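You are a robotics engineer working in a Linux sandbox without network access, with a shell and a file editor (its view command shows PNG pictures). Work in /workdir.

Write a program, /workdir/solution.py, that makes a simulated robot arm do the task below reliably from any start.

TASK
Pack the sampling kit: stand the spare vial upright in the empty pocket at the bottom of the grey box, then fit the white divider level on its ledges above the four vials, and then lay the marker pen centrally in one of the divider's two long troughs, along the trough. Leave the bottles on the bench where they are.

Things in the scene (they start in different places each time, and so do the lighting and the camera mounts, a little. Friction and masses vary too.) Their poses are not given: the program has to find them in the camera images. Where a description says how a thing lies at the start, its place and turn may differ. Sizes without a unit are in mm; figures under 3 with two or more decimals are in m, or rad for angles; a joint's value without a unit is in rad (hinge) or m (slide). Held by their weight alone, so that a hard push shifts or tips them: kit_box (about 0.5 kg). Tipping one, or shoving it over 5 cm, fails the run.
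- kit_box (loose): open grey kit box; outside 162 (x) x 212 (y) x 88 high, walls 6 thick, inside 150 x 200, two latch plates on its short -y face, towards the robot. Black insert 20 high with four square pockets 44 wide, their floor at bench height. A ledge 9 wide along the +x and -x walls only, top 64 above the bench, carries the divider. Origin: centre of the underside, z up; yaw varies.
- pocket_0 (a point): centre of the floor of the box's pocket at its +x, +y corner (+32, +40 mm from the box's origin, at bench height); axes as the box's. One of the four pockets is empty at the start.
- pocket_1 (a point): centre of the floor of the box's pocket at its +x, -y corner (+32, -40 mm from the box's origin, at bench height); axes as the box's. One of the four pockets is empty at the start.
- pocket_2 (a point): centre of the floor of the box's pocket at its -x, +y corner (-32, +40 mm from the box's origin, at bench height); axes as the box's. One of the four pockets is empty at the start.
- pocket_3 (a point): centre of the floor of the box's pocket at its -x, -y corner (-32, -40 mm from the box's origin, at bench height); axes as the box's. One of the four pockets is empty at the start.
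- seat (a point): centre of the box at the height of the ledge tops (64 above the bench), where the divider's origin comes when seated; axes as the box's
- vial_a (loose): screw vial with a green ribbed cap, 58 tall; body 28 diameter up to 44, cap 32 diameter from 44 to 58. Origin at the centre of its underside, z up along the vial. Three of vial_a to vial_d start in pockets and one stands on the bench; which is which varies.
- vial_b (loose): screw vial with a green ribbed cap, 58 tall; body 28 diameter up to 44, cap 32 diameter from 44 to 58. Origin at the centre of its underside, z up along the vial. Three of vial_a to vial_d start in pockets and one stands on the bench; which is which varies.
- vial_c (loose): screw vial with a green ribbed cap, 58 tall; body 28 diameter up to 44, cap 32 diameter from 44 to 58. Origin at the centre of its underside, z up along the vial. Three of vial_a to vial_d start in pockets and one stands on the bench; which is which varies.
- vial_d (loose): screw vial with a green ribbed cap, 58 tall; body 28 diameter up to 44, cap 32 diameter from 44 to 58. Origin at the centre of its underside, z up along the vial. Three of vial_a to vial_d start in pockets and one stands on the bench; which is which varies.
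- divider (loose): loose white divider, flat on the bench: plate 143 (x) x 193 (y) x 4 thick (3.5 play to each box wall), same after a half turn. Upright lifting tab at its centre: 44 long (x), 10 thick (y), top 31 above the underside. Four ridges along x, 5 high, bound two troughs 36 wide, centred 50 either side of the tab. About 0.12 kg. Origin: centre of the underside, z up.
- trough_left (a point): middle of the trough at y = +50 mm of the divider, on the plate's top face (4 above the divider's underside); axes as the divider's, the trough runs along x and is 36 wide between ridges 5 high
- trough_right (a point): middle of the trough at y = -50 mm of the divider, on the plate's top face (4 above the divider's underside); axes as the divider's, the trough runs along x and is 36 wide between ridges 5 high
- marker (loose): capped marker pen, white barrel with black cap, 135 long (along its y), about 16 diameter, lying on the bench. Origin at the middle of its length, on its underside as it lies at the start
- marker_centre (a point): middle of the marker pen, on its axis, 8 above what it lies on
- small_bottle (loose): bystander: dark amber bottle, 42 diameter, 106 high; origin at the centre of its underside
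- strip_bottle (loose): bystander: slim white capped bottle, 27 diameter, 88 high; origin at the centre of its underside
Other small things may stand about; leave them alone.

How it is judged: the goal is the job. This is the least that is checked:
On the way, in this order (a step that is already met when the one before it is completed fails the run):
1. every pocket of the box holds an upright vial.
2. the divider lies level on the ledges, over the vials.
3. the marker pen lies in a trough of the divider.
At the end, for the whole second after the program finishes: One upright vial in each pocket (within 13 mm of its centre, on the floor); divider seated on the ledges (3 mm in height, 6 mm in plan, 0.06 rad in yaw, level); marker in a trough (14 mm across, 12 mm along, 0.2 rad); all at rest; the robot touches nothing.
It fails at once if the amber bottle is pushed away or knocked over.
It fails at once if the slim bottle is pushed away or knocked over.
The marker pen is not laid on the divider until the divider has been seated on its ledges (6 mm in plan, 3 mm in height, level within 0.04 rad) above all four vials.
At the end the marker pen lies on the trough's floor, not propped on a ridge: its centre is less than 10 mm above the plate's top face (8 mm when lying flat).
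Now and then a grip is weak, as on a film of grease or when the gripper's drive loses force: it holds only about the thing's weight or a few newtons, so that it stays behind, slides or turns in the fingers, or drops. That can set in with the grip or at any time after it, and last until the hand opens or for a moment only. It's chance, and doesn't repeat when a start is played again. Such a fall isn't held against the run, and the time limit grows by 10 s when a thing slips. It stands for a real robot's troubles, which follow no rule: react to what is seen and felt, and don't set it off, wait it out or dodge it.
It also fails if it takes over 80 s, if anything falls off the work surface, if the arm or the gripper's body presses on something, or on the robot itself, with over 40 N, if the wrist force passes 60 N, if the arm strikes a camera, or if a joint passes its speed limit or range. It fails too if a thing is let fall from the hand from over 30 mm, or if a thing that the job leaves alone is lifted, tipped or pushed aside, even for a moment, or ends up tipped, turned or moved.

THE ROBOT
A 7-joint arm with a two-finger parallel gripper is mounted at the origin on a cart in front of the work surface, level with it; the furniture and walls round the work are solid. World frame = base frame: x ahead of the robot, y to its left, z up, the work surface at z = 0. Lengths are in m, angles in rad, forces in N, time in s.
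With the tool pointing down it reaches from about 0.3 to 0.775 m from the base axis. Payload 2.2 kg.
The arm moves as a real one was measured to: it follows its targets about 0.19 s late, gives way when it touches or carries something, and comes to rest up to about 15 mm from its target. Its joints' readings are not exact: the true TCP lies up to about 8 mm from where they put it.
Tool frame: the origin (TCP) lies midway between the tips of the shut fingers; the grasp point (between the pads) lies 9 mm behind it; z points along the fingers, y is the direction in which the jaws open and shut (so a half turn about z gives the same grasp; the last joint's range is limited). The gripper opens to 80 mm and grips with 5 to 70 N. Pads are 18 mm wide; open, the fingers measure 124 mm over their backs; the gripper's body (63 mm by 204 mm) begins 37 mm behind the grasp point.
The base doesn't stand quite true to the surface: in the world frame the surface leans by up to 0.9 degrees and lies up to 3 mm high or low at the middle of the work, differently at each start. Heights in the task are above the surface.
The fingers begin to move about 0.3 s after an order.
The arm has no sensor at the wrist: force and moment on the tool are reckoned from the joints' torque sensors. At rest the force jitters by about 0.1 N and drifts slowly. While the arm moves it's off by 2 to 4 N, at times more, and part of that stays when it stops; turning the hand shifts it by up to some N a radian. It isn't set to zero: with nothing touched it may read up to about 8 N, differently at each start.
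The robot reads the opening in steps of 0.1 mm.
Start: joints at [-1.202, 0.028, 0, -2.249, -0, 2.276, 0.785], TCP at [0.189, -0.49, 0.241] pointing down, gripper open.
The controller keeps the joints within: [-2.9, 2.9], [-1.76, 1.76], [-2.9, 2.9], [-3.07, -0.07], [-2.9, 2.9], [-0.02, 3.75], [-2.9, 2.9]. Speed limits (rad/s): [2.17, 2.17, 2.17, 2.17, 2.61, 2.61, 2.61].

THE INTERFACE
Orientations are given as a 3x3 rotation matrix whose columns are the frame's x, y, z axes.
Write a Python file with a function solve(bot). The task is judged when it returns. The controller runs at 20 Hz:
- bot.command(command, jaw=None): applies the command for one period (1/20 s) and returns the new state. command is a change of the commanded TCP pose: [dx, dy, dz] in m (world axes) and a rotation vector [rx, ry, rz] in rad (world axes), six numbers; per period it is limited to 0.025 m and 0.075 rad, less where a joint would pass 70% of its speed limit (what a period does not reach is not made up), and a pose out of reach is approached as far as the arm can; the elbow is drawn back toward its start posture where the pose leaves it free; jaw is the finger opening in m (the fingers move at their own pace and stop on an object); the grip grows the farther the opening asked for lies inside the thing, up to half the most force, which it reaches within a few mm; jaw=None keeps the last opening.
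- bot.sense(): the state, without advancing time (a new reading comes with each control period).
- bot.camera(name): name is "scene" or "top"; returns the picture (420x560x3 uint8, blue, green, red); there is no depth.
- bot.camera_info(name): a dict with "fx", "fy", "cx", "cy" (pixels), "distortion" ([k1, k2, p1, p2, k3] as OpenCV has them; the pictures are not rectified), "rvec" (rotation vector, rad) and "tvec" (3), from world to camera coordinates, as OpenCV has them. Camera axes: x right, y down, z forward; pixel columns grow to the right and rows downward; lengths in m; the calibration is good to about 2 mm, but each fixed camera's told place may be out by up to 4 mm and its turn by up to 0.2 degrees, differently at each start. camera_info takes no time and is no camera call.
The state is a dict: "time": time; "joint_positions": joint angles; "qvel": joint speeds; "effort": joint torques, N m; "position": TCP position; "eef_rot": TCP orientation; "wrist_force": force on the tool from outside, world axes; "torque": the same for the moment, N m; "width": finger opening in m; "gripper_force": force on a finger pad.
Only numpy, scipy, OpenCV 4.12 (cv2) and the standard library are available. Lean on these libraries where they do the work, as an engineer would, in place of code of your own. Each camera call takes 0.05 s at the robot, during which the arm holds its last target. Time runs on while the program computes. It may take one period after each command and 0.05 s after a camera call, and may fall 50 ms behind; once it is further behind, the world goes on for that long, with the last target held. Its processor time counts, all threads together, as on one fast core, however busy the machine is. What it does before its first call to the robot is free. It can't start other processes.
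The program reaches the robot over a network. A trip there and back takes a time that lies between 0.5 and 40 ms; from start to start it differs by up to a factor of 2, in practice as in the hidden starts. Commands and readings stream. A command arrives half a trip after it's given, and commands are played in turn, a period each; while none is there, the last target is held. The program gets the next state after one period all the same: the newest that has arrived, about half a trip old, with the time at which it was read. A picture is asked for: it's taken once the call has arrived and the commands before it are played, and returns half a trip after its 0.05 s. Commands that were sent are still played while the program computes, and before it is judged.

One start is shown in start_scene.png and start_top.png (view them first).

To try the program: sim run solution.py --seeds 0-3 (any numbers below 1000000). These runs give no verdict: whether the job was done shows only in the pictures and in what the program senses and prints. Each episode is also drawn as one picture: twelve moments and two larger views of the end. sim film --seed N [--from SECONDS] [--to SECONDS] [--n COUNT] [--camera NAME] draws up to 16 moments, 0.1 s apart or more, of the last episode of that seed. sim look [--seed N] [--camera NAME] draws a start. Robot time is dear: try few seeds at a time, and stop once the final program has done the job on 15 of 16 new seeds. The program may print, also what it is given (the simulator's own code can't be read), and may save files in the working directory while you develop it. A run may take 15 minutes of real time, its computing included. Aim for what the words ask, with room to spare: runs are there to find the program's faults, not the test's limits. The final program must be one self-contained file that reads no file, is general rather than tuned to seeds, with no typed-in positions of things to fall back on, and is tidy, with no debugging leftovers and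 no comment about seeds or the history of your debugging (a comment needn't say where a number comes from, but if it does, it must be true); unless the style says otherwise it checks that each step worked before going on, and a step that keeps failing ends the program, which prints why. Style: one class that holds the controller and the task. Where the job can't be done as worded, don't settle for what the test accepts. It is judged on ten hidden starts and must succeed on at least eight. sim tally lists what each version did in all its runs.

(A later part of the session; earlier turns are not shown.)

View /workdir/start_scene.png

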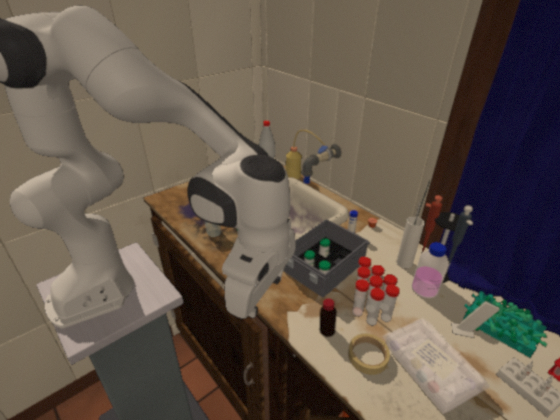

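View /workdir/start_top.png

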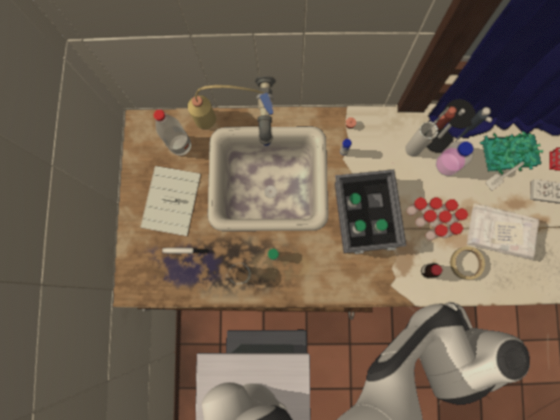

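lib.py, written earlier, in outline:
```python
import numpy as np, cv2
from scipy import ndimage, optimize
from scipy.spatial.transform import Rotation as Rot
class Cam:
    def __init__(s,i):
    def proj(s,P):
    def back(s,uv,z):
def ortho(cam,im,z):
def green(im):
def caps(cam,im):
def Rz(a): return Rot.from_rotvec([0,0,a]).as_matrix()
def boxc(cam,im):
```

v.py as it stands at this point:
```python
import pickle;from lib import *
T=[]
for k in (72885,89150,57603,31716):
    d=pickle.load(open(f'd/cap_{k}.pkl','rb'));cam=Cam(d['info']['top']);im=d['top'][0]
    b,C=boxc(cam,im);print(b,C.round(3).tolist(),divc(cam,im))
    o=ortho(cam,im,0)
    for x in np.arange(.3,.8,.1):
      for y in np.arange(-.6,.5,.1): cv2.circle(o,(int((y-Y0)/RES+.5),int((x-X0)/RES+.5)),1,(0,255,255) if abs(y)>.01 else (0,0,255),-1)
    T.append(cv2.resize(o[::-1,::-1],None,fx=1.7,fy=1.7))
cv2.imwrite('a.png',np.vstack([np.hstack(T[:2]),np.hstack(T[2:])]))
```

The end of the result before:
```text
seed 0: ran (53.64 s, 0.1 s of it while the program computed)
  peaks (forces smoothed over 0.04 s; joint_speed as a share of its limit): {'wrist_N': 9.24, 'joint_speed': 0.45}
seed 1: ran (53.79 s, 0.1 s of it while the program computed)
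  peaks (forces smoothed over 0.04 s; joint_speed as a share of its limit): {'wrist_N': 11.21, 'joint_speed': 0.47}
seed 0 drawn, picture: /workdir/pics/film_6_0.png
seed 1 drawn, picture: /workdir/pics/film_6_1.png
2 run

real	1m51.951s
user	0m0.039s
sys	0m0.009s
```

```bash
cd /workdir; cat > v.py <<'E'
import pickle;from lib import *
np.set_printoptions(precision=1,suppress=True,linewidth=200)
info,L,I=pickle.load(open('d/ex_72885.pkl','rb'));C={c:Cam(info[c]) for c in info}
T=[]
for t,a,b,s in I:
    if t in('start','mid','touch','over'):continue
    r=[]
    for c,im in(('top',a),('scene',b)):
        u=C[c].proj(s['position']);p=cv2.resize(cv2.getRectSubPix(im,(100,100),tuple(u)),None,fx=4,fy=4,interpolation=cv2.INTER_CUBIC)
        cv2.circle(p,(200,200),2,(0,0,255),-1);cv2.putText(p,t,(5,20),0,.7,(0,255,255),2);r.append(p)
    T.append(np.vstack(r))
print(len(T))
cv2.imwrite('a.png',np.hstack(T[:5]));cv2.imwrite('b.png',np.vstack([np.hstack(T[5:9]),np.hstack(T[8:12])]))
for i,l in enumerate(L):
    if i%4==0: print(i,l['tag'],round(l['time'],2),l['cp']*1e3,(l['position']-l['cp'])*1e3,Rot.from_matrix(l['eef_rot']@l['cR'].T).as_rotvec()*1e3,l['wrist_force'],round(l['width']*1e3,1),round(l['gripper_force'],1))
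E
python3 v.py
```

View /workdir/a.png

View /workdir/b.png

```text
12
0 m 0.21 [ 189.2 -487.5  239.9] [-0.5 -0.8  0. ] [ 0.  -0.   0.7] [ 2.5  2.9 -4.9] 80.5 0.0
4 m 0.41 [ 199.5 -469.3  239.1] [-10.4 -18.    0.1] [ 1.8  0.7 16.3] [ 2.   1.9 -4.3] 80.5 0.0
8 m 0.61 [ 221.1 -431.3  237.4] [-21.9 -42.2  -3.6] [15.6  6.1 35.2] [ 2.3  1.1 -5. ] 80.5 0.0
12 m 0.81 [ 251.  -378.8  235. ] [-26.2 -58.6  -4.3] [24.5 14.  52.7] [ 1.9  1.4 -5.1] 80.5 0.0
16 m 1.01 [ 286.1 -317.   232.2] [-27.5 -66.6  -2.3] [23.9 20.1 66.6] [ 2.1  2.5 -5.8] 80.5 0.0
20 m 1.21 [ 323.5 -251.2  229.2] [-28.2 -67.4  -0.6] [22.2 22.1 73.5] [ 2.9  2.3 -5.4] 80.5 0.0
24 m 1.41 [ 360.2 -186.7  226.3] [-28.8 -63.1   0.4] [17.1 24.1 74.4] [ 2.8  3.8 -5.4] 80.5 0.0
28 m 1.61 [ 393.1 -128.8  223.7] [-28.4 -55.1   1.1] [ 8.3 25.1 69.6] [ 3.5  2.5 -6.6] 80.5 0.0
32 m 1.81 [419.2 -82.9 221.6] [-28.7 -43.6   1.2] [-5.8 23.5 59. ] [ 3.8  2.4 -5.6] 80.5 0.0
36 m 2.01 [435.6 -54.2 220.3] [-25.4 -27.5   2.2] [-15.6  17.8  41.9] [ 2.   3.5 -5.9] 80.5 0.0
40 m 2.21 [439.6 -47.1 219. ] [-14.6  -6.5   2.7] [-5.5 13.1 17.8] [ 1.8  4.6 -5.5] 80.5 0.0
44 m 2.41 [439.6 -47.1 198.9] [-8.7  1.5 19.1] [-1.2 13.2  7.8] [ 2.6  2.9 -6.7] 80.5 0.0
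48 m 2.61 [439.6 -47.1 162.6] [-5.4 -0.7 40.3] [-3.   9.3  3.9] [ 4.5  2.3 -4.6] 80.5 0.0
52 m 2.81 [439.6 -47.1 123. ] [-5.5 -2.2 45. ] [-5.5  9.8  3. ] [ 3.2  1.9 -6.2] 80.5 0.0
56 m 3.01 [439.6 -47.1  93.2] [-6.2 -2.5 34.7] [-4.3 13.6  3.1] [ 2.5  2.6 -6.7] 80.5 0.0
60 w 3.21 [439.6 -47.1  85. ] [-7.8 -2.  10.7] [ 2.  18.8  2. ] [ 3.7  2.3 -6.5] 80.5 0.0
64 w 3.41 [439.6 -47.1  85. ] [-9.1 -0.8 -1.8] [ 7.3 23.4  1.5] [ 2.3  2.6 -6. ] 80.5 0.0
68 w 3.61 [439.6 -47.1  85. ] [-7.2 -0.7 -1.3] [ 3.5 21.1  4.3] [ 2.3  3.  -6.5] 80.5 0.0
72 f 3.81 [440.4 -47.   85.1] [-7.5 -1.1 -1.4] [ 0.1 21.1  5.7] [ 2.7  2.5 -6.7] 80.5 0.0
76 f 4.01 [443.5 -46.5  85.8] [-9.8 -1.9 -1.9] [-3.1 20.4  7. ] [ 2.3  3.4 -5.9] 80.5 0.0
80 f 4.21 [445.8 -45.9  86.1] [-9.1 -2.4 -0.8] [-6.7 15.8  9.6] [ 3.8  4.  -6.3] 80.5 0.0
84 f 4.41 [446.7 -45.3  85.7] [-7.7 -2.5  0.6] [-8.9 12.4 10.3] [ 2.7  2.7 -7.9] 80.5 0.0
88 f 4.61 [446.8 -45.1  85. ] [-7.1 -2.2  1.5] [-9.7 11.8  8.7] [ 2.9  2.5 -6.3] 80.5 0.0
92 m 4.92 [446.7 -45.1  84.5] [-7.1 -1.7  1.7] [-10.6  12.8   5.3] [ 3.   2.4 -6.4] 80.5 0.0
96 m 5.12 [446.7 -45.1  84.5] [-7.2 -1.7  1.6] [-10.7  13.2   3.5] [ 2.6  2.2 -6.4] 80.5 0.0
100 m 5.32 [446.7 -45.1  84.5] [-7.3 -1.6  1.4] [-10.9  13.7   0.4] [ 2.8  2.  -6.4] 70.5 0.0
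104 w 5.52 [446.7 -45.1  84.5] [-7.3 -1.3  1.3] [-10.9  14.1  -2.1] [ 2.9  1.7 -6. ] 50.7 0.0
108 w 5.72 [446.7 -45.1  84.5] [-7.3 -1.1  1.2] [-11.1  14.4  -4.7] [ 3.3  1.6 -6.3] 30.7 0.0
112 w 5.92 [446.7 -45.1  84.5] [-7.3 -1.   1.1] [-11.1  14.6  -6.7] [ 3.4  1.8 -6.2] 10.7 0.0
116 w 6.12 [446.7 -45.1  84.5] [-7.3 -1.   1.1] [-11.   14.8  -7.2] [ 3.4  2.3 -6.5] 0.5 0.0
120 w 6.32 [446.7 -45.1  84.5] [-7.2 -1.   1. ] [-10.9  15.   -7.2] [ 3.6  2.3 -6.5] 0.5 0.0
124 t 6.63 [446.7 -45.1  81.5] [-7.2 -0.9  3.9] [-10.9  15.2  -7.1] [ 3.6  2.5 -6.2] 0.5 0.0
128 t 6.83 [446.7 -45.1  77.5] [-7.9 -1.   6.5] [-11.2  17.8  -7.2] [ 2.9  3.  -6.9] 0.5 0.0
132 t 7.03 [446.7 -45.1  73.5] [-8.4 -0.9  6.8] [-10.8  18.8  -7.1] [ 3.3  2.2 -6.9] 0.5 0.0
136 t 7.23 [446.7 -45.1  69.5] [-8.5 -0.8  6.5] [-10.1  19.2  -7.1] [ 4.4  4.1 -6.1] 0.5 0.0
140 t 7.43 [446.7 -45.1  65.5] [-8.4 -0.7  6.5] [-9.6 19.3 -7.1] [ 4.5  1.3 -6.3] 0.5 0.0
144 t 7.63 [446.7 -45.1  61.5] [-8.3 -0.7  6.6] [-9.2 19.3 -7.1] [ 4.8  3.9 -6.2] 0.5 0.0
148 t 7.83 [446.7 -45.1  57.5] [-8.3 -0.6  6.7] [-8.7 19.3 -7.2] [ 4.6  3.3 -5.4] 0.5 0.0
152 t 8.03 [446.7 -45.1  53.5] [-6.5 -0.7  9.7] [-9.2 14.4 -7.1] [ 3.5  3.  -1. ] 0.5 2.4
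156 t 8.23 [446.7 -45.1  49.5] [-5.7 -0.8 13.6] [-10.1  10.3  -7.1] [2.6 2.6 1.5] 0.5 3.2
160 m 8.55 [446.7 -45.1  54.9] [-4.5 -1.   8.1] [-11.    5.   -7.1] [2.  2.7 3.3] 0.5 4.1
164 m 8.75 [446.7 -45.1  72. ] [-4.2 -1.  -8.8] [-9.4  4.3 -7.4] [ 3.2  2.6 -3.6] 0.5 0.8
168 w 8.95 [446.7 -45.1  78.5] [ -2.6  -1.1 -13. ] [-7.4  0.2 -7.5] [ 2.2  1.7 -5.6] 0.5 0.0
172 w 9.15 [446.7 -45.1  78.5] [-0.9 -1.1 -7.1] [-7.9 -3.9 -7.3] [ 3.5  3.  -5.7] 0.5 0.0
176 w 9.35 [446.7 -45.1  78.5] [-0.5 -1.  -5.5] [-8.2 -4.8 -7.2] [ 3.7  2.6 -4.9] 0.5 0.0
180 m 9.55 [446.7 -45.1  78.5] [-0.6 -1.1 -5.6] [-8.3 -4.5 -7.2] [ 3.6  2.4 -5.1] 0.5 0.0
184 m 9.75 [446.7 -45.1  78.5] [-0.6 -1.1 -5.6] [-8.4 -4.4 -7.2] [ 3.5  1.9 -5.1] 0.5 0.0
188 m 9.95 [446.7 -45.1  78.5] [-0.6 -1.1 -5.6] [-8.5 -4.4 -7.1] [ 3.6  1.9 -4.8] 10.5 0.0
192 w 10.15 [446.7 -45.1  78.5] [-0.6 -1.1 -5.6] [-8.5 -4.4 -7.1] [ 3.6  2.  -4.7] 30.3 0.0
196 w 10.35 [446.7 -45.1  78.5] [-0.6 -1.1 -5.6] [-8.6 -4.3 -7.1] [ 3.6  1.8 -4.7] 50.3 0.0
200 w 10.55 [446.7 -45.1  78.5] [-0.6 -1.1 -5.6] [-8.6 -4.3 -7.1] [ 3.6  2.  -4.8] 70.3 0.0
204 m 10.75 [448.2 -45.1  78.5] [-2.1 -1.1 -5.6] [-8.7 -4.3 -7.1] [ 3.6  2.  -4.7] 79.8 0.0
208 m 10.95 [450.2 -45.1  78.5] [-4.  -1.  -5.6] [-8.8 -4.3 -7.1] [ 3.7  2.2 -5. ] 80.0 0.0
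212 m 11.15 [452.2 -45.1  78.5] [-4.9 -0.9 -5. ] [-9.  -5.2 -7.1] [ 2.8  1.9 -6.1] 80.0 0.0
216 m 11.35 [454.2 -45.1  78.5] [-5.2 -0.9 -3.9] [-9.3 -6.  -7.1] [ 1.6  2.7 -7. ] 80.0 0.0
220 m 11.55 [456.2 -45.1  78.5] [-5.6 -0.9 -2.9] [-9.5 -6.8 -7.1] [ 2.9  3.2 -6.6] 80.0 0.0
224 m 11.75 [458.2 -45.1  78.5] [-6.  -0.9 -1.9] [-9.8 -7.4 -7.1] [ 3.7  2.4 -6. ] 80.0 0.0
228 m 11.95 [460.2 -45.1  78.5] [-6.4 -0.9 -0.9] [-10.   -8.1  -7.2] [ 5.4  2.9 -6.5] 80.0 0.0
232 w 12.15 [461.7 -45.1  78.5] [-6.2 -0.8  0.1] [-10.2  -8.8  -7.2] [ 4.8  2.4 -6.5] 80.0 0.0
236 w 12.35 [461.7 -45.1  78.5] [-5.1 -0.8  0.8] [-10.3  -9.3  -7.2] [ 2.9  3.9 -5.7] 80.0 0.0
240 m 12.55 [461.2 -45.1  78.5] [-4.5 -0.8  0.7] [-10.3  -9.1  -7.2] [ 3.3  3.7 -5.7] 80.0 0.0
244 m 12.75 [459.2 -45.1  78.5] [-2.5 -0.9  0.6] [-10.3  -8.9  -7.2] [ 3.3  3.9 -5.6] 80.0 0.0
248 m 12.95 [457.2 -45.1  78.5] [-0.6 -1.1  0.6] [-10.3  -8.5  -7.2] [ 3.8  3.4 -5.6] 80.0 0.0
252 m 13.15 [455.2 -45.1  78.5] [ 1.3 -1.3  0.6] [-10.3  -8.1  -7.2] [ 4.2  3.4 -5.4] 80.0 0.0
256 m 13.35 [453.2 -45.1  78.5] [ 2.5 -1.4  0.1] [-10.2  -6.8  -7.2] [ 2.8  2.5 -5.2] 80.0 0.0
260 m 13.55 [451.2 -45.1  78.5] [ 2.7 -1.5 -0.9] [-9.9 -3.5 -7.2] [ 2.5  3.9 -5.6] 80.0 0.0
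264 m 13.75 [449.2 -45.1  78.5] [ 2.8 -1.5 -1.9] [-9.5 -0.1 -7.2] [ 5.   2.3 -6.1] 80.0 0.0
268 m 13.95 [447.2 -45.1  78.5] [ 3.  -1.5 -2.9] [-9.2  3.2 -7.1] [ 2.2  3.4 -5.1] 80.0 0.0
272 w 14.15 [446.7 -45.1  78.5] [ 1.8 -1.5 -3.9] [-8.9  6.4 -7.1] [ 3.2  3.8 -5.6] 80.0 0.0
276 w 14.35 [446.7 -45.1  78.5] [ 1.2 -1.5 -4.2] [-8.8  7.4 -7.1] [ 3.   3.2 -5.2] 80.0 0.0
280 m 14.55 [446.7 -43.6  78.5] [ 1.2 -3.  -4.2] [-8.8  7.4 -7. ] [ 2.7  2.8 -5.2] 80.0 0.0
284 m 14.75 [446.7 -41.6  78.5] [ 1.3 -3.8 -4.2] [-8.6  7.5 -4.9] [ 3.2  2.7 -6.4] 80.0 0.0
288 m 14.95 [446.7 -39.6  78.5] [ 1.3 -3.8 -4.3] [-8.3  7.7 -1.4] [ 4.   2.6 -6. ] 80.0 0.0
292 m 15.15 [446.7 -37.6  78.5] [ 1.3 -4.1 -4.4] [-8.   8.   1.8] [ 2.2  1.9 -5.3] 80.0 0.0
296 m 15.35 [446.7 -35.6  78.5] [ 1.3 -4.3 -4.5] [-7.8  8.3  5. ] [ 3.4  1.6 -5.8] 80.0 0.0
300 m 15.55 [446.7 -33.6  78.5] [ 1.3 -4.6 -4.6] [-7.5  8.5  8.1] [ 2.7  1.  -6.5] 80.0 0.0
304 m 15.75 [446.7 -31.6  78.5] [ 1.3 -4.8 -4.7] [-7.2  8.8 11.3] [ 5.1  2.6 -6. ] 80.0 0.0
308 w 15.95 [446.7 -30.1  78.5] [ 1.3 -4.5 -4.7] [-7.   9.  13.6] [ 3.3  3.9 -6.1] 80.0 0.0
312 w 16.15 [446.7 -30.1  78.5] [ 1.3 -3.1 -4.8] [-6.9  9.1 14.2] [ 3.1  3.5 -6.1] 80.0 0.0
316 m 16.35 [446.7 -30.6  78.5] [ 1.3 -2.4 -4.8] [-6.8  9.1 14.1] [ 2.9  3.3 -5.5] 80.0 0.0
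320 m 16.55 [446.7 -32.6  78.5] [ 1.3 -0.6 -4.8] [-6.7  9.1 13.2] [ 3.6  3.8 -5.8] 80.0 0.0
324 m 16.75 [446.7 -34.6  78.5] [ 1.2  0.1 -4.8] [-7.2  9.2 10.5] [ 2.8  4.  -6.5] 80.0 0.0
328 m 16.95 [446.7 -36.6  78.5] [ 1.1  0.6 -4.8] [-7.8  9.3  7.4] [ 3.9  1.9 -6.8] 80.0 0.0
332 m 17.15 [446.7 -38.6  78.5] [ 0.9  1.2 -4.8] [-8.4  9.3  4.5] [ 3.5  2.8 -5.2] 80.0 0.0
336 m 17.35 [446.7 -40.6  78.5] [ 0.8  1.8 -4.8] [-9.   9.4  1.7] [ 3.9  2.  -5.9] 80.0 0.0
340 m 17.55 [446.7 -42.6  78.5] [ 0.7  2.4 -4.8] [-9.6  9.5 -1.1] [ 2.9  0.6 -7.3] 80.0 0.0
344 m 17.75 [446.7 -44.6  78.5] [ 0.6  3.  -4.8] [-10.2   9.5  -3.8] [ 1.8  2.9 -7.1] 80.0 0.0
348 w 17.95 [446.7 -45.1  78.5] [ 0.4  2.1 -4.8] [-10.6   9.6  -4.7] [ 3.4  3.2 -6.3] 80.0 0.0
352 w 18.15 [446.7 -45.1  78.5] [ 0.4  1.7 -4.8] [-10.7   9.6  -4.8] [ 4.1  3.3 -5.6] 80.0 0.0
356 m 18.35 [446.1 -45.3  76.1] [ 1.1  1.9 -2.5] [-10.7   9.6  -4.8] [ 4.   3.1 -5.8] 80.0 0.0
360 m 18.55 [443.8 -45.9  68.1] [2.5 2.5 5.1] [-10.5  11.1  -4.7] [ 4.2  3.3 -4.9] 80.0 0.0
364 m 18.75 [441.2 -46.6  59. ] [ 0.8  3.  11.1] [-9.9 18.1 -4.5] [ 2.7  2.7 -6.4] 80.0 0.0
368 m 18.95 [439.7 -47.1  53.3] [-1.   3.   9.1] [-9.4 19.7 -4.4] [ 4.9  1.4 -6.3] 80.0 0.0
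372 w 19.15 [439.6 -47.1  53.1] [-2.8  2.6  2.6] [-8.9 21.7 -4.4] [ 4.5  3.  -6. ] 80.0 0.0
376 w 19.35 [439.6 -47.1  53.1] [-3.1  2.5  1.3] [-8.8 22.  -4.4] [ 3.4  3.7 -6.1] 80.0 0.0
380 w 19.55 [439.6 -47.1  53.1] [-3.   2.5  1.3] [-8.8 21.7 -4.5] [ 3.7  3.8 -6.1] 80.0 0.0
384 f 19.75 [440.7 -48.   51.5] [-4.1  3.4  2.8] [-8.8 21.6 -4.4] [ 3.8  4.  -5.9] 80.0 0.0
388 f 19.95 [442.1 -49.1  49.5] [-5.4  4.   4.6] [-8.8 20.5 -4.4] [ 3.5  3.6 -5.5] 80.0 0.0
392 f 20.15 [443.5 -49.9  47.8] [-7.1  3.7  4.6] [-8.7 20.1 -4.4] [ 4.   4.4 -5.2] 80.0 0.0
396 f 20.35 [445.1 -50.2  47. ] [-8.9  3.4  3.6] [-8.5 20.3 -4.5] [ 3.5  2.3 -5.7] 80.0 0.0
400 f 20.55 [446.5 -50.3  46.9] [-9.   3.3  2.9] [-8.6 19.9 -4.4] [ 5.3  2.  -6.2] 80.0 0.0
404 m 20.87 [446.8 -50.3  47. ] [-7.2  3.   2.7] [-8.8 18.3 -4.4] [ 4.1  2.8 -5.2] 80.0 0.0
408 m 21.07 [446.8 -50.3  47. ] [-7.1  3.   2.6] [-8.8 18.3 -4.4] [ 3.9  3.  -5.5] 78.4 0.0
412 w 21.27 [446.8 -50.3  47. ] [-7.1  3.   2.6] [-8.8 18.3 -4.4] [ 3.8  3.  -5.4] 60.2 0.0
416 w 21.47 [446.8 -50.3  47. ] [-7.1  3.   2.6] [-8.8 18.3 -4.5] [ 3.8  3.1 -5.5] 40.2 0.0
420 w 21.67 [446.8 -50.3  47. ] [-7.1  3.   2.6] [-8.8 18.2 -4.5] [ 4.1  3.1 -5.8] 29.4 35.0
424 w 21.87 [446.8 -50.3  47. ] [-7.1  3.   2.6] [-8.8 18.2 -4.4] [ 4.1  3.1 -5.7] 29.4 35.0
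428 m 22.18 [446.6 -50.2  50.4] [-6.9  2.9 -0.8] [-8.8 18.2 -4.4] [ 4.1  3.2 -5.8] 29.4 35.0
432 m 22.38 [445.2 -49.6  73.5] [ -4.4   2.2 -23.3] [-9.  16.1 -4.5] [ 4.2  4.1 -6.3] 29.4 35.0
436 m 22.58 [443.2 -48.7 108.5] [  1.8   0.8 -45.6] [-10.4   6.3  -4.7] [ 2.4  2.2 -7.2] 29.4 35.0
440 m 22.78 [441.1 -47.8 143.4] [  7.2  -0.9 -46.7] [-12.2   5.2  -5.8] [ 4.4  2.5 -6.8] 29.4 35.0
444 m 22.98 [439.8 -47.2 166.6] [  8.9  -2.1 -30.3] [-14.3   1.8  -7.3] [ 2.8  2.7 -5.1] 29.4 35.0
448 w 23.18 [439.6 -47.1 170. ] [ 6.6 -2.2 -7.6] [-15.7  -2.9  -8. ] [ 2.1  4.  -6.6] 29.4 35.0
452 w 23.38 [439.6 -47.1 170. ] [ 3.7 -1.9 -2.7] [-15.9  -3.8  -8. ] [ 3.4  2.9 -6.2] 29.4 35.0
456 w 23.58 [439.6 -47.1 170. ] [ 2.  -1.8 -4. ] [-15.5  -0.2  -7.9] [ 4.4  2.2 -5.9] 29.4 35.0
460 m 23.9 [441.2 -51.3 170. ] [ 0.2  2.4 -4.1] [-15.5   0.   -5.3] [ 4.   1.8 -6.1] 29.4 35.0
464 m 24.1 [453.1 -81.2 170. ] [-11.8  29.6  -4. ] [-15.4  -0.1  11.3] [ 4.6  3.8 -6.4] 29.4 35.0
468 m 24.3 [ 473.4 -132.   170. ] [-25.4  53.6   0.1] [-16.6 -10.2  24.8] [ 2.4  3.5 -6.6] 29.4 35.0
472 m 24.5 [ 498.2 -194.5  170. ] [-33.   64.2   4.2] [-18.5 -15.5  29.4] [ 2.6  3.8 -6.8] 29.4 35.0
476 m 24.7 [ 524.  -259.3  170. ] [-35.8  66.2   5.5] [-20.5 -14.4  28.9] [ 3.4  2.7 -6.8] 29.4 35.0
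480 m 24.9 [ 547.  -317.2  170. ] [-34.3  60.    5.3] [-22.8 -10.   24.2] [ 4.4  1.7 -4.6] 29.4 35.0
484 m 25.1 [ 563.5 -358.7  170. ] [-28.5  44.7   3.9] [-23.9  -4.4  14.7] [ 3.7  2.4 -6.1] 29.4 35.0
488 m 25.3 [ 569.9 -374.6  170. ] [-18.1  18.9   1.2] [-25.1   1.7  -0.2] [ 3.   3.4 -6.1] 29.4 35.0
492 w 25.5 [ 569.9 -374.6  170. ] [-9.2  0.7 -2.4] [-27.    6.7  -9.6] [ 3.5  1.8 -4.6] 29.4 35.0
496 w 25.7 [ 569.9 -374.6  170. ] [-5.   1.1 -3.3] [-23.7   6.2  -6.1] [ 4.2  1.4 -4.4] 29.4 35.0
500 w 25.9 [ 569.9 -374.6  170. ] [-3.5  2.4 -2.6] [-20.1   3.4  -4.5] [ 3.7  2.  -5.2] 29.4 35.0
504 m 26.22 [ 569.9 -374.6  161.2] [-3.6  2.2  5.9] [-15.5   0.8  -6.1] [ 3.9  1.3 -4.9] 29.4 35.0
508 m 26.42 [ 569.9 -374.6  140.1] [-4.5  3.5 20.7] [-7.8  6.9 -5.9] [ 3.1  1.  -4.5] 29.4 35.0
512 m 26.62 [ 569.9 -374.6  114.9] [-6.5  4.9 26.6] [ 2.4 19.4 -6. ] [ 4.   1.4 -7.4] 29.4 35.0
516 m 26.82 [ 569.9 -374.6   93.8] [-6.6  4.8 21.2] [ 4.2 22.3 -5.9] [ 4.4  1.1 -4.5] 29.4 35.0
520 m 27.02 [ 569.9 -374.6   85. ] [-7.2  5.2  7.4] [ 5.6 23.6 -5.7] [ 5.6  2.5 -6.2] 29.4 35.0
524 w 27.22 [ 569.9 -374.6   85. ] [-7.5  5.7 -2.1] [ 7.6 23.2 -5.8] [ 4.6  3.5 -6.2] 29.4 35.0
528 w 27.42 [ 569.9 -374.6   85. ] [-6.5  5.2 -1.3] [ 7.2 20.5 -4.7] [ 5.7  2.8 -5.4] 29.4 35.0
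532 w 27.62 [ 569.9 -374.6   85. ] [-6.1  4.8 -0.9] [ 7.  19.4 -3. ] [ 4.4  3.2 -5.2] 29.4 35.0
536 f 27.82 [ 572.8 -376.9   85.4] [-8.8  6.9 -1.1] [ 6.9 18.7 -1.2] [ 3.7  2.6 -5.9] 29.4 35.0
540 f 28.02 [ 575.3 -378.9   85.4] [-9.1  7.2  0.9] [ 4.1 13.8  0.4] [ 3.5  2.6 -5.6] 29.4 35.0
544 f 28.22 [ 576.5 -379.9   84.7] [-7.6  6.1  1.8] [1.5 9.7 1.6] [ 3.4  2.3 -6.4] 29.4 35.0
548 f 28.42 [ 576.7 -380.    84.2] [-6.3  5.   0.8] [0.9 8.8 2.8] [ 4.9  2.5 -5.6] 29.4 35.0
552 f 28.62 [ 576.4 -379.7   84.4] [-5.6  4.3 -0.3] [1.1 8.9 4. ] [ 5.6  2.2 -6. ] 29.4 35.0
556 t 28.93 [ 576.4 -379.7   80.4] [-5.6  4.4  3.5] [1.5 9.  5.2] [ 5.7  2.3 -5.3] 29.4 35.0
560 t 29.13 [ 576.4 -379.7   76.4] [-6.4  4.9  4.8] [ 3.6 12.2  5.5] [ 4.8  1.5 -4.9] 29.4 35.0
564 t 29.33 [ 576.4 -379.7   72.4] [-7.3  5.4  4.7] [ 6.4 16.7  5.6] [ 4.8  2.1 -5.3] 29.4 35.0
568 t 29.53 [ 576.4 -379.7   68.4] [-7.8  5.6  4.9] [ 8.5 20.2  5.5] [ 3.4  2.8 -6.2] 29.4 35.0
572 t 29.73 [ 576.4 -379.7   64.4] [-7.8  5.6  5.1] [ 8.8 20.9  5.5] [ 5.2  3.  -6.2] 29.4 35.0
576 t 29.93 [ 576.4 -379.7   60.4] [-7.8  5.6  5.1] [ 8.7 21.2  5.5] [ 3.7  2.9 -5.2] 29.4 35.0
580 t 30.13 [ 576.4 -379.7   56.4] [-7.8  5.6  5.1] [ 8.6 21.4  5.5] [ 4.9  2.9 -4.6] 29.4 35.0
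584 t 30.33 [ 576.4 -379.7   52.4] [-7.8  5.5  5.2] [ 8.5 21.5  5.5] [ 5.5  1.8 -5.7] 29.4 35.0
588 t 30.53 [ 576.4 -379.7   48.4] [-7.8  5.5  5.2] [ 8.4 21.7  5.5] [ 4.8  1.3 -5.3] 29.4 35.0
592 t 30.73 [ 576.4 -379.7   44.4] [-7.9  5.5  5.3] [ 8.3 21.8  5.5] [ 4.1  3.  -4.5] 29.4 35.0
596 t 30.93 [ 576.4 -379.7   40.4] [-7.   5.1  8.7] [ 7.  20.   5.5] [ 3.6  2.5 -1. ] 29.4 35.0
600 t 31.13 [ 576.4 -379.7   36.4] [-6.4  4.7 12.6] [ 5.7 18.5  5.4] [4.2 2.4 0.8] 29.4 35.0
604 t 31.33 [ 576.4 -379.7   32.4] [-5.8  4.2 16.5] [ 4.3 16.8  5.3] [4.6 2.3 2. ] 29.4 35.0
608 m 31.53 [ 576.4 -379.7   30.2] [-5.1  3.7 18.6] [ 2.7 15.   5.3] [3.5 3.2 4. ] 29.4 35.0
612 w 31.73 [ 576.4 -379.7   34.4] [-4.7  3.3 14.5] [ 1.9 14.2  5.3] [3.4 2.6 2.7] 29.4 35.0
616 w 31.93 [ 576.4 -379.7   34.4] [-4.2  3.4 13. ] [ 1.3 11.8  5.5] [3.4 3.2 2. ] 39.5 0.0
620 w 32.13 [ 576.4 -379.7   34.4] [-4.1  3.4 12.9] [ 1.6 11.3  5.3] [4.1 2.9 0.6] 45.9 0.0
624 w 32.33 [ 576.4 -379.7   34.4] [-4.1  3.4 12.9] [ 1.9 11.1  5.2] [3.9 3.  0.7] 46.0 0.0
628 m 32.53 [ 576.2 -379.6   39. ] [-3.9  3.2  8.3] [ 2.  11.   5.2] [4.  3.  0.6] 46.0 0.0
632 m 32.73 [ 575.  -378.6   70.2] [ -2.4   2.  -22.5] [ 1.3 10.5  5.6] [ 5.2  2.5 -4.7] 46.0 0.0
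636 m 32.93 [ 573.1 -377.2  117.2] [  2.9  -1.6 -56.7] [-6.   0.3  5.7] [ 3.2  1.7 -6.8] 46.0 0.0
640 m 33.13 [ 571.3 -375.7  164.2] [  8.1  -4.7 -57.7] [-7.9 -6.1  5.4] [ 5.3  3.3 -8. ] 46.0 0.0
644 m 33.33 [ 570.1 -374.8  195.4] [  8.8  -4.7 -34.3] [ -7.5 -10.1   5.3] [ 4.9  2.8 -5.6] 46.0 0.0
648 m 33.53 [ 568.3 -369.8  200. ] [ 7.8 -7.6 -5.3] [ -7.1 -11.6   2.8] [ 3.6  3.1 -5.2] 46.0 0.0
652 m 33.73 [ 557.4 -335.6  200. ] [ 15.5 -35.4  -2.5] [ -0.8  -5.7 -12. ] [ 3.5  1.8 -4.9] 46.0 0.0
656 m 33.93 [ 538.8 -277.5  200. ] [ 25.3 -63.3  -9.2] [ 17.7  12.3 -27.4] [ 5.   0.5 -6.9] 46.0 0.0
660 m 34.13 [ 515.9 -206.   200. ] [ 36.4 -76.   -9.3] [ 22.8  17.6 -34.1] [ 4.3  0.8 -5.9] 46.0 0.0
664 m 34.33 [ 492.2 -131.9  200. ] [ 40.3 -73.   -6.8] [ 24.8  22.6 -33.1] [ 5.1  1.3 -6. ] 46.0 0.0
668 m 34.53 [471.  -65.7 200. ] [ 34.9 -61.2  -5.2] [ 19.5  28.7 -25. ] [ 3.   2.8 -6.2] 46.0 0.0
672 m 34.73 [455.8 -18.2 200. ] [ 23.7 -42.9  -4.5] [  4.6  32.6 -10. ] [ 3.9  2.8 -4.7] 46.0 0.0
676 m 34.93 [450.   0. 200.] [  9.5 -16.5  -3.7] [-6.4 31.5  6.8] [ 3.9  4.  -6.6] 46.0 0.0
680 m 35.25 [457.2  11.7 197.6] [ -7.6 -12.9  -0.3] [-11.6  26.8  12.1] [ 3.3  2.3 -6.5] 46.0 0.0
684 m 35.45 [475.9  42.1 191.2] [-24.  -35.5   6.2] [-11.5  19.    2.6] [ 2.7  2.3 -6.1] 51.4 0.0
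688 m 35.65 [502.   84.4 182.4] [-37.1 -46.8  12.6] [-5.5 11.2 -3.9] [ 3.8  1.3 -6.9] 59.8 0.0
692 m 35.85 [531.2 131.9 172.5] [-42.5 -50.7  15.9] [-4.7  7.8 -4.2] [ 1.9  3.3 -5.5] 60.0 0.0
696 m 36.05 [559.4 177.7 163. ] [-41.1 -49.3  15.4] [-1.5 -0.1 -2.9] [ 3.5  2.8 -5.5] 60.0 0.0
700 m 36.25 [582.3 214.9 155.2] [-34.9 -39.2  11.6] [ 8.5 -9.5 -0.2] [ 2.4  2.8 -5.3] 60.0 0.0
704 m 36.45 [595.8 236.8 150.6] [-25.7 -23.    6.4] [14.8 -5.7  2.7] [ 3.4  3.7 -5.7] 60.0 0.0
708 m 36.65 [597.6 239.8 145.7] [-12.4  -5.    4.4] [15.9 -2.   5.4] [ 2.   3.4 -6.2] 60.0 0.0
712 m 36.85 [597.6 239.8 118.4] [-7.4 -2.3 24.5] [9.9 1.5 5.4] [ 4.1  3.7 -3.3] 60.0 0.0
716 m 37.05 [597.6 239.8  81.6] [-9.6 -5.7 39.3] [-0.4 18.7  2.4] [ 3.5  1.5 -5. ] 60.0 0.0
720 m 37.25 [597.6 239.8  54.3] [-11.   -6.2  30. ] [-0.7 24.6  1.3] [ 4.   2.7 -5.6] 60.0 0.0
724 w 37.45 [597.6 239.8  50. ] [-11.5  -6.1   3.9] [-2.1 28.2  1.2] [ 4.5  2.6 -5.1] 60.0 0.0
728 w 37.65 [597.6 239.8  50. ] [-9.5 -5.8 -2.7] [-5.9 25.7  2.3] [ 2.5  2.1 -5.4] 60.0 0.0
732 w 37.85 [597.6 239.8  50. ] [-6.9 -5.2 -0.9] [-8.6 18.9  3.7] [ 3.2  2.8 -5. ] 60.0 0.0
736 f 38.05 [599.2 241.1  50.2] [-8.1 -6.8 -1.1] [-13.   16.9   4.9] [ 2.7  3.3 -5.5] 60.0 0.0
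740 f 38.25 [602.2 243.7  50.5] [-9.7 -8.5 -0.4] [-13.7  13.5   3. ] [ 4.7  0.8 -5.8] 60.0 0.0
744 f 38.45 [604.2 245.5  50. ] [-9.1 -7.6  2.3] [-11.8   7.5   1. ] [ 4.   2.1 -6.2] 60.0 0.0
748 m 38.76 [604.2 245.5  41.5] [-7.1 -5.5  9.7] [-11.5   5.3  -1.4] [ 4.   2.6 -5.9] 60.0 0.0
752 m 38.96 [604.2 245.5  25.6] [-8.5 -6.5 18.6] [-15.4  13.3  -4.1] [ 3.4  4.5 -4.9] 60.0 0.0
756 m 39.16 [604.2 245.5  17. ] [-9.7 -6.8 12.2] [-17.4  18.4  -5.9] [ 3.8  3.4 -5.5] 60.0 0.0
760 w 39.36 [604.2 245.5  17. ] [-9.1 -6.4  2.4] [-17.4  18.2  -7.7] [ 3.   4.5 -5.1] 60.0 0.2
764 w 39.56 [604.2 245.5  17. ] [-8.1 -5.9  3. ] [-16.5  16.5  -9.1] [ 4.   3.5 -5.5] 60.0 0.0
768 w 39.76 [604.2 245.5  17. ] [-8.2 -6.   2.5] [-16.8  17.3  -9.3] [ 3.6  3.5 -4.3] 60.0 0.1
772 m 39.96 [604.2 245.5  17. ] [-8.2 -5.9  2.4] [-16.7  17.3  -9.3] [ 3.5  3.9 -4.3] 60.0 0.1
776 m 40.16 [604.2 245.5  17. ] [-8.  -5.9  2.5] [-16.7  17.2  -9.4] [ 3.6  3.8 -4.8] 54.5 0.0
780 w 40.36 [604.2 245.5  17. ] [-8.  -5.9  2.5] [-16.6  17.2  -9.4] [ 3.7  3.7 -4.8] 35.1 0.0
784 w 40.56 [604.2 245.5  17. ] [-8.  -5.9  2.5] [-16.6  17.4  -9.3] [ 3.6  4.1 -4.6] 15.2 0.0
788 w 40.76 [604.2 245.5  17. ] [-7.2 -5.4  3.1] [-16.3  14.9  -9.1] [ 2.2  4.  -3.6] 9.9 34.7
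792 w 40.96 [604.2 245.5  17. ] [-7.2 -5.4  3. ] [-16.4  14.9  -9.3] [ 2.1  4.1 -3.7] 9.9 34.7
796 m 41.27 [603.9 245.2  23.6] [-6.9 -5.2 -3.6] [-16.5  14.9  -9.3] [ 1.9  4.1 -3.7] 9.9 34.7
800 m 41.48 [602.9 244.3  48.5] [ -4.3  -3.8 -27.1] [-14.5  12.3  -9.4] [ 2.9  4.  -7.7] 9.8 34.6
804 m 41.67 [601.3 243.   84. ] [  2.3  -0.9 -48.5] [-8.3 -1.5 -8.9] [ 2.8  3.5 -8. ] 9.8 34.6
808 m 41.88 [599.7 241.6 121.6] [  8.6   1.4 -50.1] [-7.5 -7.3 -9.2] [ 5.   3.9 -6.8] 9.8 34.6
812 m 42.08 [598.4 240.5 152.9] [  9.9   1.8 -39.4] [-8.3 -9.1 -9.6] [ 4.9  3.1 -7. ] 9.8 34.6
816 m 42.27 [597.7 239.9 169.2] [  8.    0.7 -22.7] [-9.5 -9.2 -9.8] [ 2.8  1.9 -6.9] 9.8 34.6
820 w 42.48 [597.6 239.8 170. ] [ 5.6 -0.6 -7.2] [ -9.9  -9.3 -10. ] [ 4.3  2.4 -5.5] 9.8 34.6
824 w 42.67 [597.6 239.8 170. ] [ 3.8 -1.3 -7.3] [-11.3  -6.3  -9.8] [ 4.5  2.9 -7.9] 9.8 34.6
828 w 42.88 [597.6 239.8 170. ] [ 2.8 -1.8 -8.5] [-12.5  -3.9  -9.7] [ 4.6  3.8 -6.4] 9.8 34.6
832 m 43.19 [593.5 233.1 170. ] [ 6.9  4.8 -8.6] [-12.6  -3.7  -8.4] [ 4.4  4.3 -6.5] 9.8 34.6
836 m 43.39 [577.3 206.8 170. ] [ 19.4  24.6 -10.8] [-17.8   4.5  -3.8] [ 3.5  4.5 -7.5] 9.8 34.6
840 m 43.59 [552.6 166.7 170. ] [ 30.   40.4 -12.1] [-28.1  19.5   0.5] [ 3.9  3.6 -7.4] 9.8 34.6
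844 m 43.79 [523.8 119.9 170. ] [ 37.7  45.9 -11.4] [-29.9  24.9   1.2] [ 4.4  2.5 -8. ] 9.8 34.6
848 m 43.99 [495.   73.1 170. ] [ 38.5  42.7 -10.4] [-29.5  29.6  -0.2] [ 4.   1.7 -6.9] 9.8 34.6
852 m 44.19 [470.4  33.1 170. ] [32.4 34.6 -9.5] [-26.6  33.7  -2.9] [ 4.9  4.5 -7.7] 9.8 34.6
856 m 44.39 [454.1   6.7 170. ] [21.  21.9 -8.5] [-19.3  35.9  -7.7] [ 3.5  1.8 -6.7] 9.8 34.6
860 m 44.59 [450.3  -1.1 170. ] [ 5.8  5.7 -7.4] [-11.5  35.2 -12.6] [ 3.2  1.7 -5.9] 9.8 34.6
864 m 44.79 [456.4 -24.8 170. ] [-6.9 22.1 -6.1] [-8.  32.1 -0.3] [ 3.2  3.2 -7.5] 9.8 34.6
868 m 44.99 [468.8 -72.4 170. ] [-17.9  50.   -4.9] [-6.3 26.8 17.5] [ 2.1  3.4 -6.7] 9.8 34.6
872 m 45.19 [ 484.8 -134.4  170. ] [-25.2  63.3  -0.2] [-8.2 11.6 27.2] [ 2.3  3.  -7. ] 9.8 34.6
876 m 45.39 [ 502.1 -201.   170. ] [-26.9  66.4   1.8] [-12.7  -6.1  28.6] [ 3.9  2.5 -5.7] 9.8 34.6
880 m 45.59 [ 518.1 -262.9  170. ] [-26.8  62.3   1.4] [-16.9  -8.4  25.1] [ 3.9  2.3 -7.5] 9.8 34.6
884 m 45.79 [ 530.5 -310.5  170. ] [-23.8  49.2   0.8] [-19.7  -4.8  17. ] [ 4.7  1.2 -7.3] 9.8 34.6
888 m 45.99 [ 536.6 -334.3  170. ] [-18.   25.   -0.7] [-23.2   1.2   3.4] [ 4.   2.3 -7.8] 9.8 34.6
892 w 46.19 [ 536.9 -335.4  170. ] [-10.8   1.4  -3.6] [-25.8   7.   -9. ] [ 3.1  0.6 -7.9] 9.8 34.6
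896 w 46.39 [ 536.9 -335.4  170. ] [-6.   0.7 -5.6] [-20.9   6.4  -6.8] [ 3.2  1.1 -7.4] 9.8 34.6
900 w 46.59 [ 536.9 -335.4  170. ] [-3.9  2.9 -5.5] [-15.6   2.9  -3.7] [ 5.1  1.5 -7.1] 9.8 34.6
904 m 46.91 [ 536.9 -335.4  164.7] [-3.7  2.7 -0.6] [-9.2 -0.7 -5.7] [ 4.9  1.6 -6.9] 9.8 34.6
908 m 47.11 [ 536.9 -335.4  147.5] [-4.1  3.8 13.4] [-3.   1.4 -5.6] [ 4.9  2.8 -6.4] 9.8 34.6
912 m 47.31 [ 536.9 -335.4  130.3] [-6.5  5.5 16.3] [ 8.4 15.4 -5.9] [ 3.5  1.9 -5.5] 9.8 34.6
916 w 47.51 [ 536.9 -335.4  125. ] [-6.9  5.5  3.2] [11.  20.2 -5.9] [ 5.1  2.3 -7.3] 9.8 34.6
920 w 47.71 [ 536.9 -335.4  125. ] [-7.2  5.6 -5. ] [11.9 22.3 -3.2] [ 3.5  1.3 -6. ] 9.8 34.6
924 w 47.91 [ 536.9 -335.4  125. ] [-6.7  5.1 -4.7] [11.8 20.8 -0. ] [ 5.   2.2 -5.9] 9.8 34.6
928 f 48.11 [ 537.7 -336.   125.6] [-7.3  5.4 -5.2] [12.1 20.3  3. ] [ 4.9  1.9 -6.9] 9.8 34.6
932 f 48.31 [ 540.8 -338.2  127.7] [-9.5  6.9 -6.5] [11.1 18.5  4.6] [ 4.2  1.1 -6.6] 9.8 34.6
936 f 48.51 [ 542.9 -339.8  129. ] [-8.6  6.5 -4.7] [ 7.1 11.8  5. ] [ 4.4  2.2 -6.2] 9.8 34.6
940 f 48.71 [ 543.7 -340.5  128.9] [-7.1  5.5 -2.3] [4.1 6.9 5.1] [ 5.   3.7 -6.7] 9.8 34.6
944 f 48.91 [ 543.7 -340.5  128.1] [-6.3  4.9 -1.8] [3.7 6.3 5.1] [ 4.9  3.8 -6.8] 9.8 34.6
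948 t 49.23 [ 543.5 -340.4  126.7] [-6.3  4.8 -1.9] [4.7 8.2 5.1] [ 3.8  3.6 -6. ] 9.8 34.6
952 t 49.42 [ 543.5 -340.4  122.7] [-6.5  4.9  1.3] [5.5 9.2 5. ] [ 4.3  2.6 -6.2] 9.8 34.6
956 t 49.62 [ 543.5 -340.4  118.7] [-7.4  5.5  1.9] [ 8.3 13.8  5. ] [ 4.7  1.6 -8.1] 9.8 34.6
960 t 49.83 [ 543.5 -340.4  114.7] [-8.2  5.9  1.9] [11.3 18.7  4.9] [ 5.1  2.2 -6. ] 9.8 34.6
964 t 50.02 [ 543.5 -340.4  110.7] [-8.3  5.9  2.1] [11.9 20.1  4.8] [ 5.6  2.7 -6.2] 9.8 34.6
968 t 50.23 [ 543.5 -340.4  106.7] [-8.3  5.9  2.1] [11.8 20.4  4.8] [ 4.1  2.3 -6.8] 9.8 34.6
972 t 50.42 [ 543.5 -340.4  102.7] [-8.4  5.9  2.2] [11.7 20.7  4.7] [ 4.5  2.9 -7.4] 9.8 34.6
976 t 50.62 [ 543.5 -340.4   98.7] [-8.5  5.8  2.3] [11.6 20.8  4.6] [ 3.7  3.  -5.7] 9.8 34.6
980 t 50.83 [ 543.5 -340.4   94.7] [-8.4  5.7  5.5] [12.7 19.7  4.1] [ 3.1  2.5 -3.9] 9.8 34.6
984 t 51.02 [ 543.5 -340.4   90.7] [-8.4  5.6  9. ] [13.2 18.8  4.1] [ 2.5  2.3 -1.8] 9.8 34.6
988 t 51.23 [ 543.5 -340.4   86.7] [-8.2  4.9 12.2] [12.6 16.4  3.2] [ 2.7  2.  -2. ] 9.8 34.8
992 t 51.42 [ 543.5 -340.4   82.7] [-9.   4.8  6. ] [10.3 19.5  2.9] [ 4.1  1.5 -6.5] 9.8 34.8
996 t 51.62 [ 543.5 -340.4   78.7] [-8.5  4.6  2.2] [ 8.4 19.9  2.9] [ 4.2  2.8 -2.6] 9.8 34.8
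1000 t 51.83 [ 543.5 -340.4   74.7] [-8.   4.6  6.3] [ 7.1 19.3  1.7] [ 3.3  2.3 -3.9] 9.8 34.8
1004 t 52.02 [ 543.5 -340.4   70.7] [-8.   4.7  9.8] [ 7.  19.6  1.3] [ 1.6  2.4 -2.5] 9.8 34.8
```

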